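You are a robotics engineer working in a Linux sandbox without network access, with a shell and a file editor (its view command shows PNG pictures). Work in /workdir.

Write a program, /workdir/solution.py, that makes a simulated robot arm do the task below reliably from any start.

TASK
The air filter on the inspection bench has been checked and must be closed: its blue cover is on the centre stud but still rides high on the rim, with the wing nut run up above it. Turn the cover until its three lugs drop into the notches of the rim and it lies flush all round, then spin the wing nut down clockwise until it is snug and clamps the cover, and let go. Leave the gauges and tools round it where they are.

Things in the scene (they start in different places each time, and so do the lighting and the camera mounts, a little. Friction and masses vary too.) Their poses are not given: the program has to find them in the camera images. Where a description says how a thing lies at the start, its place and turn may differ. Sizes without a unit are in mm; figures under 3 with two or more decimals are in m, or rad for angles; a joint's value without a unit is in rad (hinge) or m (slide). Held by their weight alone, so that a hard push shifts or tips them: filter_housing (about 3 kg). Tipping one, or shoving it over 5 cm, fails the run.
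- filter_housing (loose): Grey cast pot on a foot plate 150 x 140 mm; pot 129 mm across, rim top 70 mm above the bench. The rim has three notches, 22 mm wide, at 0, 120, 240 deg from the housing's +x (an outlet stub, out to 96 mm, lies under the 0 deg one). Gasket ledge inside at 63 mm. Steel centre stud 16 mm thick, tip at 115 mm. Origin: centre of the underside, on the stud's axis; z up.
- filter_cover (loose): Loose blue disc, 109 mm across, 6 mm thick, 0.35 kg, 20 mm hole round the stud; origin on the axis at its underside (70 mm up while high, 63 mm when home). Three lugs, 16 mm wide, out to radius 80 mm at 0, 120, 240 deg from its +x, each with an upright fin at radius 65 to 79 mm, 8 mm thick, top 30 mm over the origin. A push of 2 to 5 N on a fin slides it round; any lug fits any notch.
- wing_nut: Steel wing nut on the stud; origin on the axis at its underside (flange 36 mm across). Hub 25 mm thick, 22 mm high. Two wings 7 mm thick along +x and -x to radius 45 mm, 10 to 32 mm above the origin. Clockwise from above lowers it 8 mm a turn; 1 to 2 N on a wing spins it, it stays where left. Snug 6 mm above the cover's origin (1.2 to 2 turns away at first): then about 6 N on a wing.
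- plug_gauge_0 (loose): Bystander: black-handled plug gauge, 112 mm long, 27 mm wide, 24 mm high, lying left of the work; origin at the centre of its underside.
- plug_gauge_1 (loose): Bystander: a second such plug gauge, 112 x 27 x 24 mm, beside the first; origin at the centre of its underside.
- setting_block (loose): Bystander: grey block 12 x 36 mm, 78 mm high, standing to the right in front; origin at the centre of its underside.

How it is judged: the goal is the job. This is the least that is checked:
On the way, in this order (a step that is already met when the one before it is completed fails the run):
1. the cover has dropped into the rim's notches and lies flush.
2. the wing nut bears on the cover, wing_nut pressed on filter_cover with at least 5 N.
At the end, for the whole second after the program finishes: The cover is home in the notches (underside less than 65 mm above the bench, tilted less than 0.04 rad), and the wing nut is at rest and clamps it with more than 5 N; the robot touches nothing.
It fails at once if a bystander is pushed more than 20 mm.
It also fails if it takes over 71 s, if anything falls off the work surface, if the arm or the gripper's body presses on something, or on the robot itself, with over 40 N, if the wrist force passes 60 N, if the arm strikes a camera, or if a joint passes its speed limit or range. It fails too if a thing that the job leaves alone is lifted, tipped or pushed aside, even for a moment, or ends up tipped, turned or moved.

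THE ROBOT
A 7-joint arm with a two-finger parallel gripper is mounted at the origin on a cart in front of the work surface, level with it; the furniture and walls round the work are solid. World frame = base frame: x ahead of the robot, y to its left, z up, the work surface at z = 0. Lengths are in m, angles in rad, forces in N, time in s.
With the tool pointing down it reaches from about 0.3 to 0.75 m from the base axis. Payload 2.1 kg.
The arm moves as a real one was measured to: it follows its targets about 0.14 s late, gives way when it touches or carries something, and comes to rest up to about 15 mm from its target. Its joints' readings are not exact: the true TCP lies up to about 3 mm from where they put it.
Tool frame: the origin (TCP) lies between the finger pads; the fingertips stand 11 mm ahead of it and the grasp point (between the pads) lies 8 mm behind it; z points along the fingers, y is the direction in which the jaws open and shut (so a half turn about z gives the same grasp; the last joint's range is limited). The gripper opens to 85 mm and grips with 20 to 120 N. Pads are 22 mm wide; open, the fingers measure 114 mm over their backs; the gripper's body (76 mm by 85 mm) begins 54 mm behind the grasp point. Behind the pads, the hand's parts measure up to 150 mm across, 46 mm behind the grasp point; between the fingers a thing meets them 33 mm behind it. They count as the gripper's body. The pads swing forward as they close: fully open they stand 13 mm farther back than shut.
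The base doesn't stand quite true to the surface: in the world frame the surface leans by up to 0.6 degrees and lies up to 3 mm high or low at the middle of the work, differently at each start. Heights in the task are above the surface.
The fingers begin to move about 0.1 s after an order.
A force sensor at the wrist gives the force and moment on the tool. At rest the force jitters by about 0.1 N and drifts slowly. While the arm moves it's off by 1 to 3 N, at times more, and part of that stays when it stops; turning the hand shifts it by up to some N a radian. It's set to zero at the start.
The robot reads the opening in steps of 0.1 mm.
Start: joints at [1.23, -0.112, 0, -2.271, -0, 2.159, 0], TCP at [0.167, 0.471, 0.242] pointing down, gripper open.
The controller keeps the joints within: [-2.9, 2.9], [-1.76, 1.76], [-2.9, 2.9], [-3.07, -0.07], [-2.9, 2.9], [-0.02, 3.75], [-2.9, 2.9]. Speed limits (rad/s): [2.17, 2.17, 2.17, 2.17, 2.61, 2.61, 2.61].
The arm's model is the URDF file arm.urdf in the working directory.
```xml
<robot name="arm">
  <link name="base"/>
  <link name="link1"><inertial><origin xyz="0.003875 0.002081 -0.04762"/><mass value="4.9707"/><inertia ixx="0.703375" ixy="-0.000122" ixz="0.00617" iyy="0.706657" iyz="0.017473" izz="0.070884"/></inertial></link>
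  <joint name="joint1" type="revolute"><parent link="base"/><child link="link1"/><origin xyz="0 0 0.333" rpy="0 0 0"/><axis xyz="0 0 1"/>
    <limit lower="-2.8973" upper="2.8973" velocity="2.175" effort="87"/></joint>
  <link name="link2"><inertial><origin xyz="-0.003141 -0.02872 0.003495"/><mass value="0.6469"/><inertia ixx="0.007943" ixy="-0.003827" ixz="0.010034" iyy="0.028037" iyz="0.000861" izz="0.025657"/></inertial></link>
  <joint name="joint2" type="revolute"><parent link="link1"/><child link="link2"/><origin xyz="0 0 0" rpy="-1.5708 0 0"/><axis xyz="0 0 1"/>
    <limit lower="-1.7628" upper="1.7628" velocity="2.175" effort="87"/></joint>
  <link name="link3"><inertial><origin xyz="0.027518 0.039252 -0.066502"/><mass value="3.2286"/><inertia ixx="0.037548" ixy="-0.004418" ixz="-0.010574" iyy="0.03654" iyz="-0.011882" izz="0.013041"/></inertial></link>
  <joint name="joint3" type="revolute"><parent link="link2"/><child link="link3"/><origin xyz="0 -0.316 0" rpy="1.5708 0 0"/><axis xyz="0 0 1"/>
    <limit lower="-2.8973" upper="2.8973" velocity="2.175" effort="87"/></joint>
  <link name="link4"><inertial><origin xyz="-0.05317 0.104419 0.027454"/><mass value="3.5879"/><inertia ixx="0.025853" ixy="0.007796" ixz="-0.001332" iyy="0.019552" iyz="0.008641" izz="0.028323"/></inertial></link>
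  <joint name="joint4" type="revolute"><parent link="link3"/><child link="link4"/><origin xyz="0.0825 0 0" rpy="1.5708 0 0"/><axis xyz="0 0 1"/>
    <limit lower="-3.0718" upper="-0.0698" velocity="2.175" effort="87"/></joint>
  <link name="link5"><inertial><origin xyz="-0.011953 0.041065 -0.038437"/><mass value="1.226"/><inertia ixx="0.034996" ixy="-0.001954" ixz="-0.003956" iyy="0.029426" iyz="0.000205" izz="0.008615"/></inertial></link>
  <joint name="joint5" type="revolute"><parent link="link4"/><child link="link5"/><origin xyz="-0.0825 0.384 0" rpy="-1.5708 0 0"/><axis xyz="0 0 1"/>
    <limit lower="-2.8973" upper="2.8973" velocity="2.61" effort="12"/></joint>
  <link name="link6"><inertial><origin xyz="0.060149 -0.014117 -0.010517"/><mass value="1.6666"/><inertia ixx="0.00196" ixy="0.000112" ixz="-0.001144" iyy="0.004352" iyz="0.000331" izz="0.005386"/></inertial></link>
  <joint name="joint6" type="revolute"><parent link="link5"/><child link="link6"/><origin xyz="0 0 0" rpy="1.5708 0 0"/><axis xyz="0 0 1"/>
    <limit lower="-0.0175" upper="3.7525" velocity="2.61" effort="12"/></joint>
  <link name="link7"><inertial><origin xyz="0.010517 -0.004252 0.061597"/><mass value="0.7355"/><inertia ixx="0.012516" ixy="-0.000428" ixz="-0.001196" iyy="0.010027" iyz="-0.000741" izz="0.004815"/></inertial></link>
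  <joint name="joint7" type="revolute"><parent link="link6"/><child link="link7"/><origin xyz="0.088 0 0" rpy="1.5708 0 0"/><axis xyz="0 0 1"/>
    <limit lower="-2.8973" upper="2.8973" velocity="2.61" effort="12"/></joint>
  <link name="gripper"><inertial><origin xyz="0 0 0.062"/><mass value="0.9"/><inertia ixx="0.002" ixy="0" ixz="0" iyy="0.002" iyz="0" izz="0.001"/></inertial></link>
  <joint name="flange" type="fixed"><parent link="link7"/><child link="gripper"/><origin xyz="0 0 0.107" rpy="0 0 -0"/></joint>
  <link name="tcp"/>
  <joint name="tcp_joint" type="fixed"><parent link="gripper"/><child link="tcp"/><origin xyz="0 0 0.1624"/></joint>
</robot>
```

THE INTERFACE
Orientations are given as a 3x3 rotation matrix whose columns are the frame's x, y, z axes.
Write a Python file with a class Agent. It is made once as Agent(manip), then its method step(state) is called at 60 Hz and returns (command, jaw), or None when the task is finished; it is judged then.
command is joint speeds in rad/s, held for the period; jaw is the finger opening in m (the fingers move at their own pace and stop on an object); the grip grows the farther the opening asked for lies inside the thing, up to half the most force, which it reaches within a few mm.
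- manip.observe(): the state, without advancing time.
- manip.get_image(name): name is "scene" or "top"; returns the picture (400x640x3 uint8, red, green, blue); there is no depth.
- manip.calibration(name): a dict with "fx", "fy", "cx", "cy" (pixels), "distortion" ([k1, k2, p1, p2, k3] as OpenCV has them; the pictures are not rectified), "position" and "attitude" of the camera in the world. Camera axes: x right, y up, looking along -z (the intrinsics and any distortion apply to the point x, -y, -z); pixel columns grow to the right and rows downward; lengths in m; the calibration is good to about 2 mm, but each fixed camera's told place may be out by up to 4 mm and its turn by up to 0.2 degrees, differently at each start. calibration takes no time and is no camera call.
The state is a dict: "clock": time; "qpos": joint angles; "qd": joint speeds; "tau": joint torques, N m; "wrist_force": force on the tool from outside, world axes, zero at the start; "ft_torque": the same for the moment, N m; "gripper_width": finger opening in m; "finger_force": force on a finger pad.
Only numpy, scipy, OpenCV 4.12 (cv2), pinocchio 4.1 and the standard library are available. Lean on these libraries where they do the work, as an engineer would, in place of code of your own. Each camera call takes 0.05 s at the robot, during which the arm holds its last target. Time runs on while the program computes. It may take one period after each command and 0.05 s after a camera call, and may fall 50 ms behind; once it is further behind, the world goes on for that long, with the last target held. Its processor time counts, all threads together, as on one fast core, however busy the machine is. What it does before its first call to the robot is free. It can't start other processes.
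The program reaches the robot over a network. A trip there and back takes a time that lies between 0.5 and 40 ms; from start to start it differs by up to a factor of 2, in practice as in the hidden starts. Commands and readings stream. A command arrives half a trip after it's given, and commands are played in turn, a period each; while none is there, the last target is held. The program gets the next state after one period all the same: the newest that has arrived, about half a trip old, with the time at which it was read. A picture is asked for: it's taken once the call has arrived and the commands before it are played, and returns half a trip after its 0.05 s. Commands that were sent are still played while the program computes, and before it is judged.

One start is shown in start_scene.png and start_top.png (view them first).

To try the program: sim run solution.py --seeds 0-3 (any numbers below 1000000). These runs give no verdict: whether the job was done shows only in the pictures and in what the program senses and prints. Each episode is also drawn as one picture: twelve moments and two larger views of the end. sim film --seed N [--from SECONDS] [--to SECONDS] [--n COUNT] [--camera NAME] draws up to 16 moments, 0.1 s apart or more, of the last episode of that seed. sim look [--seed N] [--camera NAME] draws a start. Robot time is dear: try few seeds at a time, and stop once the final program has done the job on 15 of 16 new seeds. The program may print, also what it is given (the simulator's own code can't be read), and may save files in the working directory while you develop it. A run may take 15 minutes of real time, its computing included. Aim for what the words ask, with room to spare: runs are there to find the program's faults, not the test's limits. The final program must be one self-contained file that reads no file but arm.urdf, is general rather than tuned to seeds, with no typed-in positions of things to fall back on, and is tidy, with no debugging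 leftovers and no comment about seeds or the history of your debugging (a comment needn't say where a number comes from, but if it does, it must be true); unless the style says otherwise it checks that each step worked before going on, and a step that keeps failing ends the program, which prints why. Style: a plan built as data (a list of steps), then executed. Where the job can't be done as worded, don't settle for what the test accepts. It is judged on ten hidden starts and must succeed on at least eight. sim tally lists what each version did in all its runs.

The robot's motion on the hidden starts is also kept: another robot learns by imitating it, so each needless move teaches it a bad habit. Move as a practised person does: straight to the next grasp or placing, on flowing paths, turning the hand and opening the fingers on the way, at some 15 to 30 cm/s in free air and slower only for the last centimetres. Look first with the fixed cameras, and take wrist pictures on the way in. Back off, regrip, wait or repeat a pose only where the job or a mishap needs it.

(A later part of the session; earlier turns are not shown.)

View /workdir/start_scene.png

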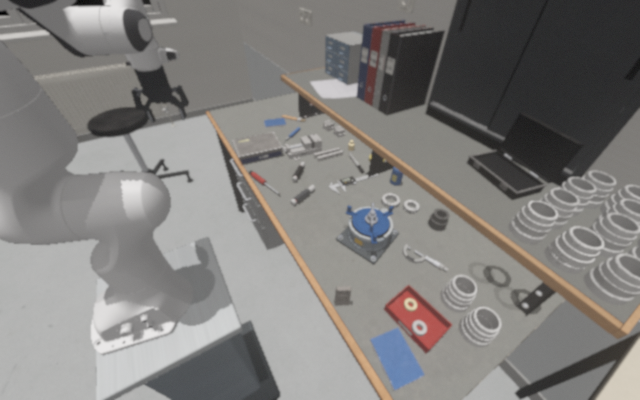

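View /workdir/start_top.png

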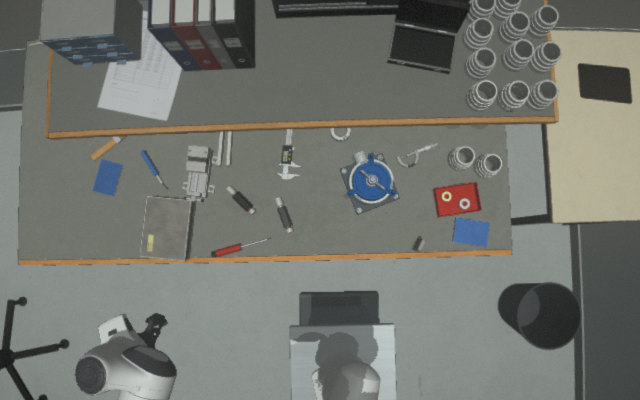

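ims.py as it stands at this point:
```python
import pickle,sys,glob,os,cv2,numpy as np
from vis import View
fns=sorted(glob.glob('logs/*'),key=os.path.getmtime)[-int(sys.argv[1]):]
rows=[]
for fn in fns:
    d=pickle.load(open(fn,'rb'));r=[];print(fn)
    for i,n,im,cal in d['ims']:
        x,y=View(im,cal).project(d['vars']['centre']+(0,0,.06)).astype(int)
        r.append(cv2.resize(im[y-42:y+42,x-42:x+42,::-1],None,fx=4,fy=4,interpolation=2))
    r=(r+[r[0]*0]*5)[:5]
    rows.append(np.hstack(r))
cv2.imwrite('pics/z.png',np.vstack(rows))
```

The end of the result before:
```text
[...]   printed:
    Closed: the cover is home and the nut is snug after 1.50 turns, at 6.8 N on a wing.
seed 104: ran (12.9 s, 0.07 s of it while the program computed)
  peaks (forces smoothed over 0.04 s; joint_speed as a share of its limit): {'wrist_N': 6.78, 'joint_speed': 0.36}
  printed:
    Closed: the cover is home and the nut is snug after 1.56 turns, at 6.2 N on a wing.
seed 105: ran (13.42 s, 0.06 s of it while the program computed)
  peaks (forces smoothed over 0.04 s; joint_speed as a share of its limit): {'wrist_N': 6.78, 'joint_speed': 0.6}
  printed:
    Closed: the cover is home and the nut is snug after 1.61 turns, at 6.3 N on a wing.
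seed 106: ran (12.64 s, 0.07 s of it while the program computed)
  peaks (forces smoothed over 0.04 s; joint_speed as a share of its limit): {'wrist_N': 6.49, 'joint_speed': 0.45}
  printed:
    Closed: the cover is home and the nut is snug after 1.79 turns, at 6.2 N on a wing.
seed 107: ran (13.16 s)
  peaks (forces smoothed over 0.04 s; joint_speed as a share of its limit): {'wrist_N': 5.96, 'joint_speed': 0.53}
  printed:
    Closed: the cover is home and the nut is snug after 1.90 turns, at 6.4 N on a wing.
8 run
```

```bash
cd /workdir; sim run solution.py --seeds 108-115 | grep -v drawn; sim tally; python3 - <<'E'
import cv2,glob,numpy as np
T=[]
for k in range(100,116):
    a=cv2.imread(glob.glob(f'pics/film_*_{k}.png')[0])[675:,600:];im=a.astype(int)
    m=cv2.blur(((im[...,0]-im[...,2])>35).astype(np.float32),(35,25));m[:150]=0;m[300:]=0;m[:,:240]=0;m[:,400:]=0
    x,y=cv2.minMaxLoc(m)[3];t=cv2.resize(a[y-42:y+48,x-45:x+45],None,fx=4,fy=4,interpolation=2);cv2.putText(t,str(k),(5,20),0,.7,(0,255,255),2);T.append(t)
cv2.imwrite('pics/z.png',np.vstack([np.hstack(T[i:i+4]) for i in range(0,16,4)]))
E
```

View /workdir/pics/z.png

```text
seed 108: ran (12.16 s, 0.09 s of it while the program computed)
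  peaks (forces smoothed over 0.04 s; joint_speed as a share of its limit): {'wrist_N': 5.91, 'joint_speed': 0.47}
  printed:
    Closed: the cover is home and the nut is snug after 1.71 turns, at 5.6 N on a wing.
seed 109: ran (13.79 s, 0.07 s of it while the program computed)
  peaks (forces smoothed over 0.04 s; joint_speed as a share of its limit): {'wrist_N': 6.99, 'joint_speed': 0.61}
  printed:
    Closed: the cover is home and the nut is snug after 1.64 turns, at 6.3 N on a wing.
seed 110: ran (14.6 s, 0.06 s of it while the program computed)
  peaks (forces smoothed over 0.04 s; joint_speed as a share of its limit): {'wrist_N': 6.75, 'joint_speed': 0.6}
  printed:
    Closed: the cover is home and the nut is snug after 1.97 turns, at 6.4 N on a wing.
seed 111: ran (13.3 s, 0.09 s of it while the program computed)
  peaks (forces smoothed over 0.04 s; joint_speed as a share of its limit): {'wrist_N': 6.84, 'joint_speed': 0.44}
  printed:
    Closed: the cover is home and the nut is snug after 1.85 turns, at 7.0 N on a wing.
seed 112: ran (12.39 s, 0.06 s of it while the program computed)
  peaks (forces smoothed over 0.04 s; joint_speed as a share of its limit): {'wrist_N': 6.36, 'joint_speed': 0.34}
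  printed:
    Closed: the cover is home and the nut is snug after 1.80 turns, at 6.2 N on a wing.
seed 113: ran (13.85 s, 0.07 s of it while the program computed)
  peaks (forces smoothed over 0.04 s; joint_speed as a share of its limit): {'wrist_N': 6.79, 'joint_speed': 0.47}
  printed:
    Closed: the cover is home and the nut is snug after 1.97 turns, at 7.2 N on a wing.
seed 114: ran (13.16 s, 0.07 s of it while the program computed)
  peaks (forces smoothed over 0.04 s; joint_speed as a share of its limit): {'wrist_N': 6.14, 'joint_speed': 0.59}
  printed:
    Closed: the cover is home and the nut is snug after 1.38 turns, at 6.7 N on a wing.
seed 115: ran (13.44 s, 0.09 s of it while the program computed)
  peaks (forces smoothed over 0.04 s; joint_speed as a share of its limit): {'wrist_N': 6.57, 'joint_speed': 0.6}
  printed:
    Closed: the cover is home and the nut is snug after 1.88 turns, at 6.2 N on a wing.
8 run
version 1, grab.py: 6 runs, on seeds 0-5; peak wrist force 0 N, highest fall 0 mm, largest shift of a thing to be left alone 0 mm
version 2, ident.py: 1 runs, on seeds 0; peak wrist force 1 N, highest fall 0 mm, largest shift of a thing to be left alone 0 mm
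version 3, dev.py: 1 runs, on seeds 0; peak wrist force 5 N, highest fall 0 mm, largest shift of a thing to be left alone 0 mm
version 4, dev.py: 4 runs, on seeds 0-3; peak wrist force 7 N, highest fall 0 mm, largest shift of a thing to be left alone 0 mm
version 5, dev.py: 3 runs, on seeds 4-6; peak wrist force 9 N, highest fall 0 mm, largest shift of a thing to be left alone 0 mm
version 6, dev2.py: 1 runs, on seeds 0; peak wrist force 8 N, highest fall 0 mm, largest shift of a thing to be left alone 0 mm
version 7, dev.py: 1 runs, on seeds 6; peak wrist force 6 N, highest fall 0 mm, largest shift of a thing to be left alone 0 mm
version 8, dev2.py: 1 runs, on seeds 4; peak wrist force 8 N, highest fall 0 mm, largest shift of a thing to be left alone 0 mm
version 9, dev.py: 4 runs, on seeds 7-10; peak wrist force 7 N, highest fall 0 mm, largest shift of a thing to be left alone 0 mm
version 10, solution.py as it stands: 16 runs, on seeds 100-115; peak wrist force 8 N, highest fall 1 mm, largest shift of a thing to be left alone 0 mm
```

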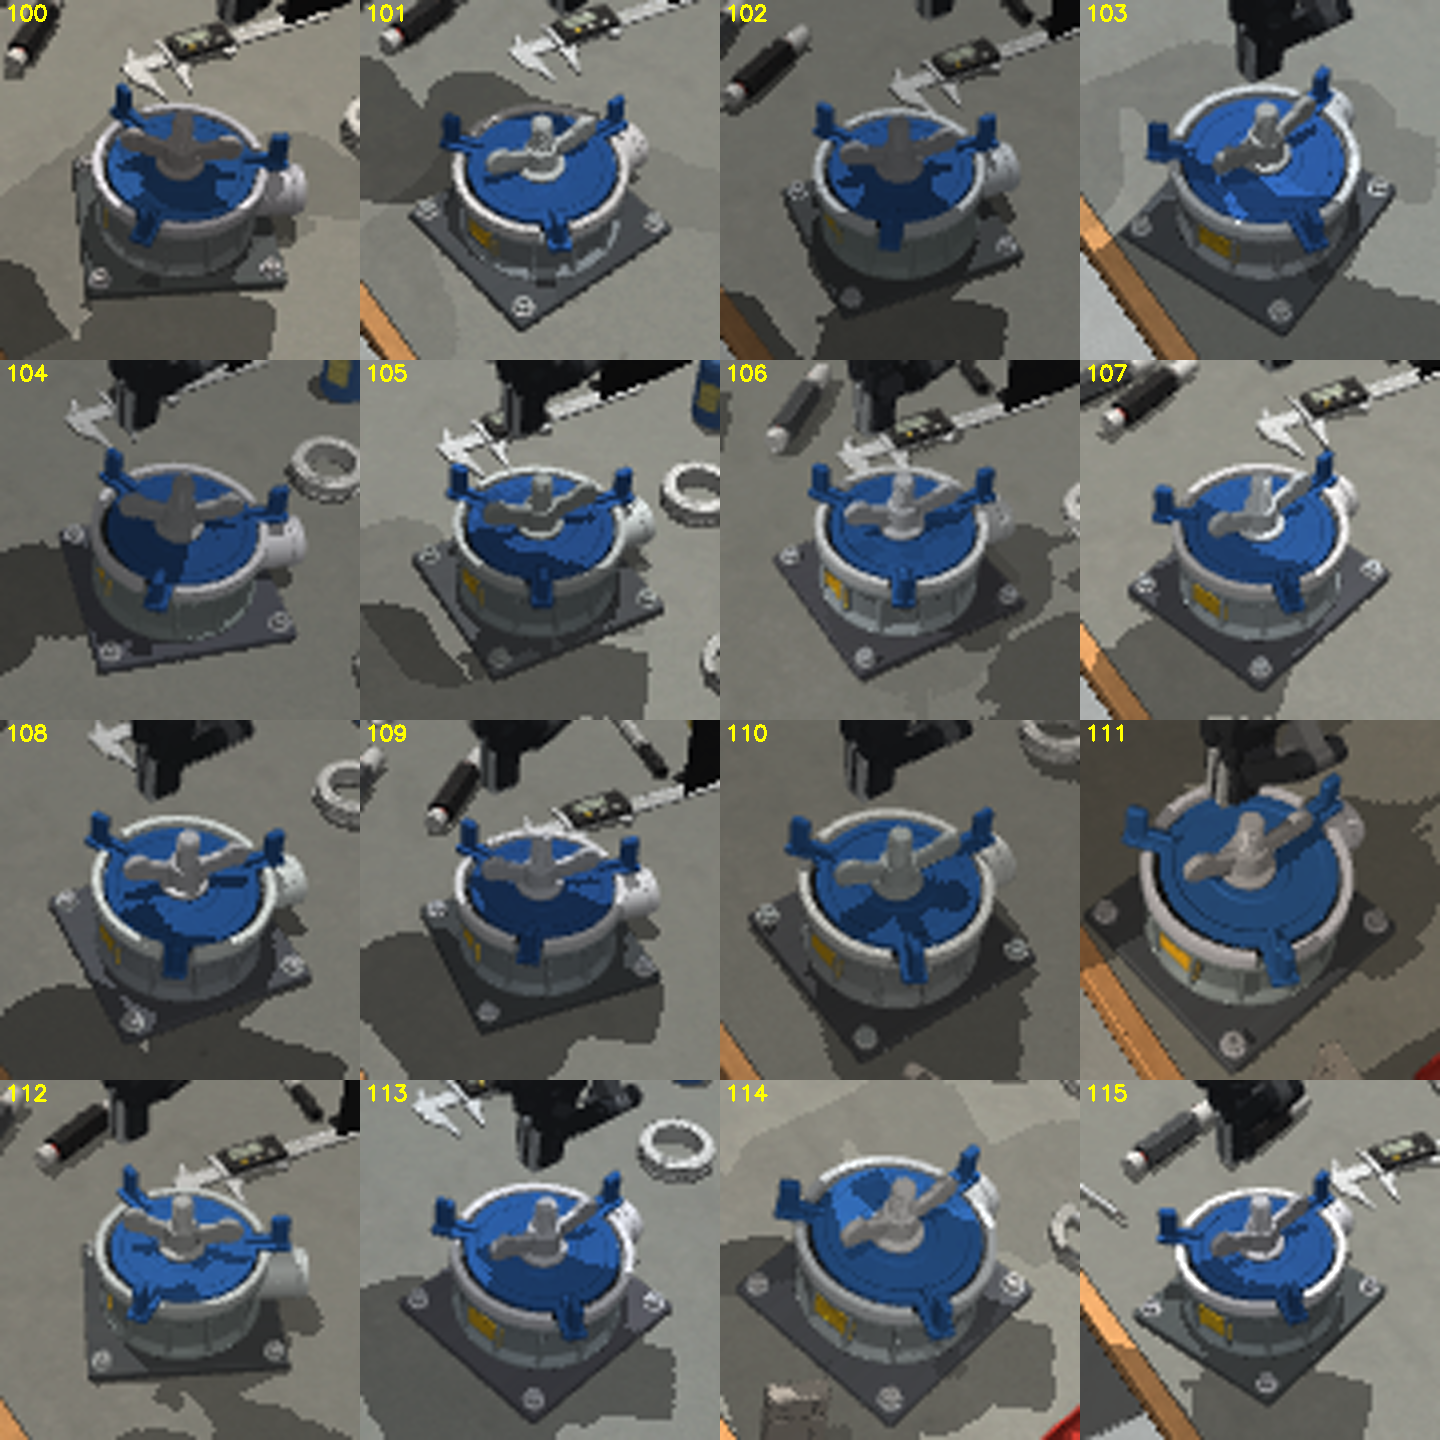

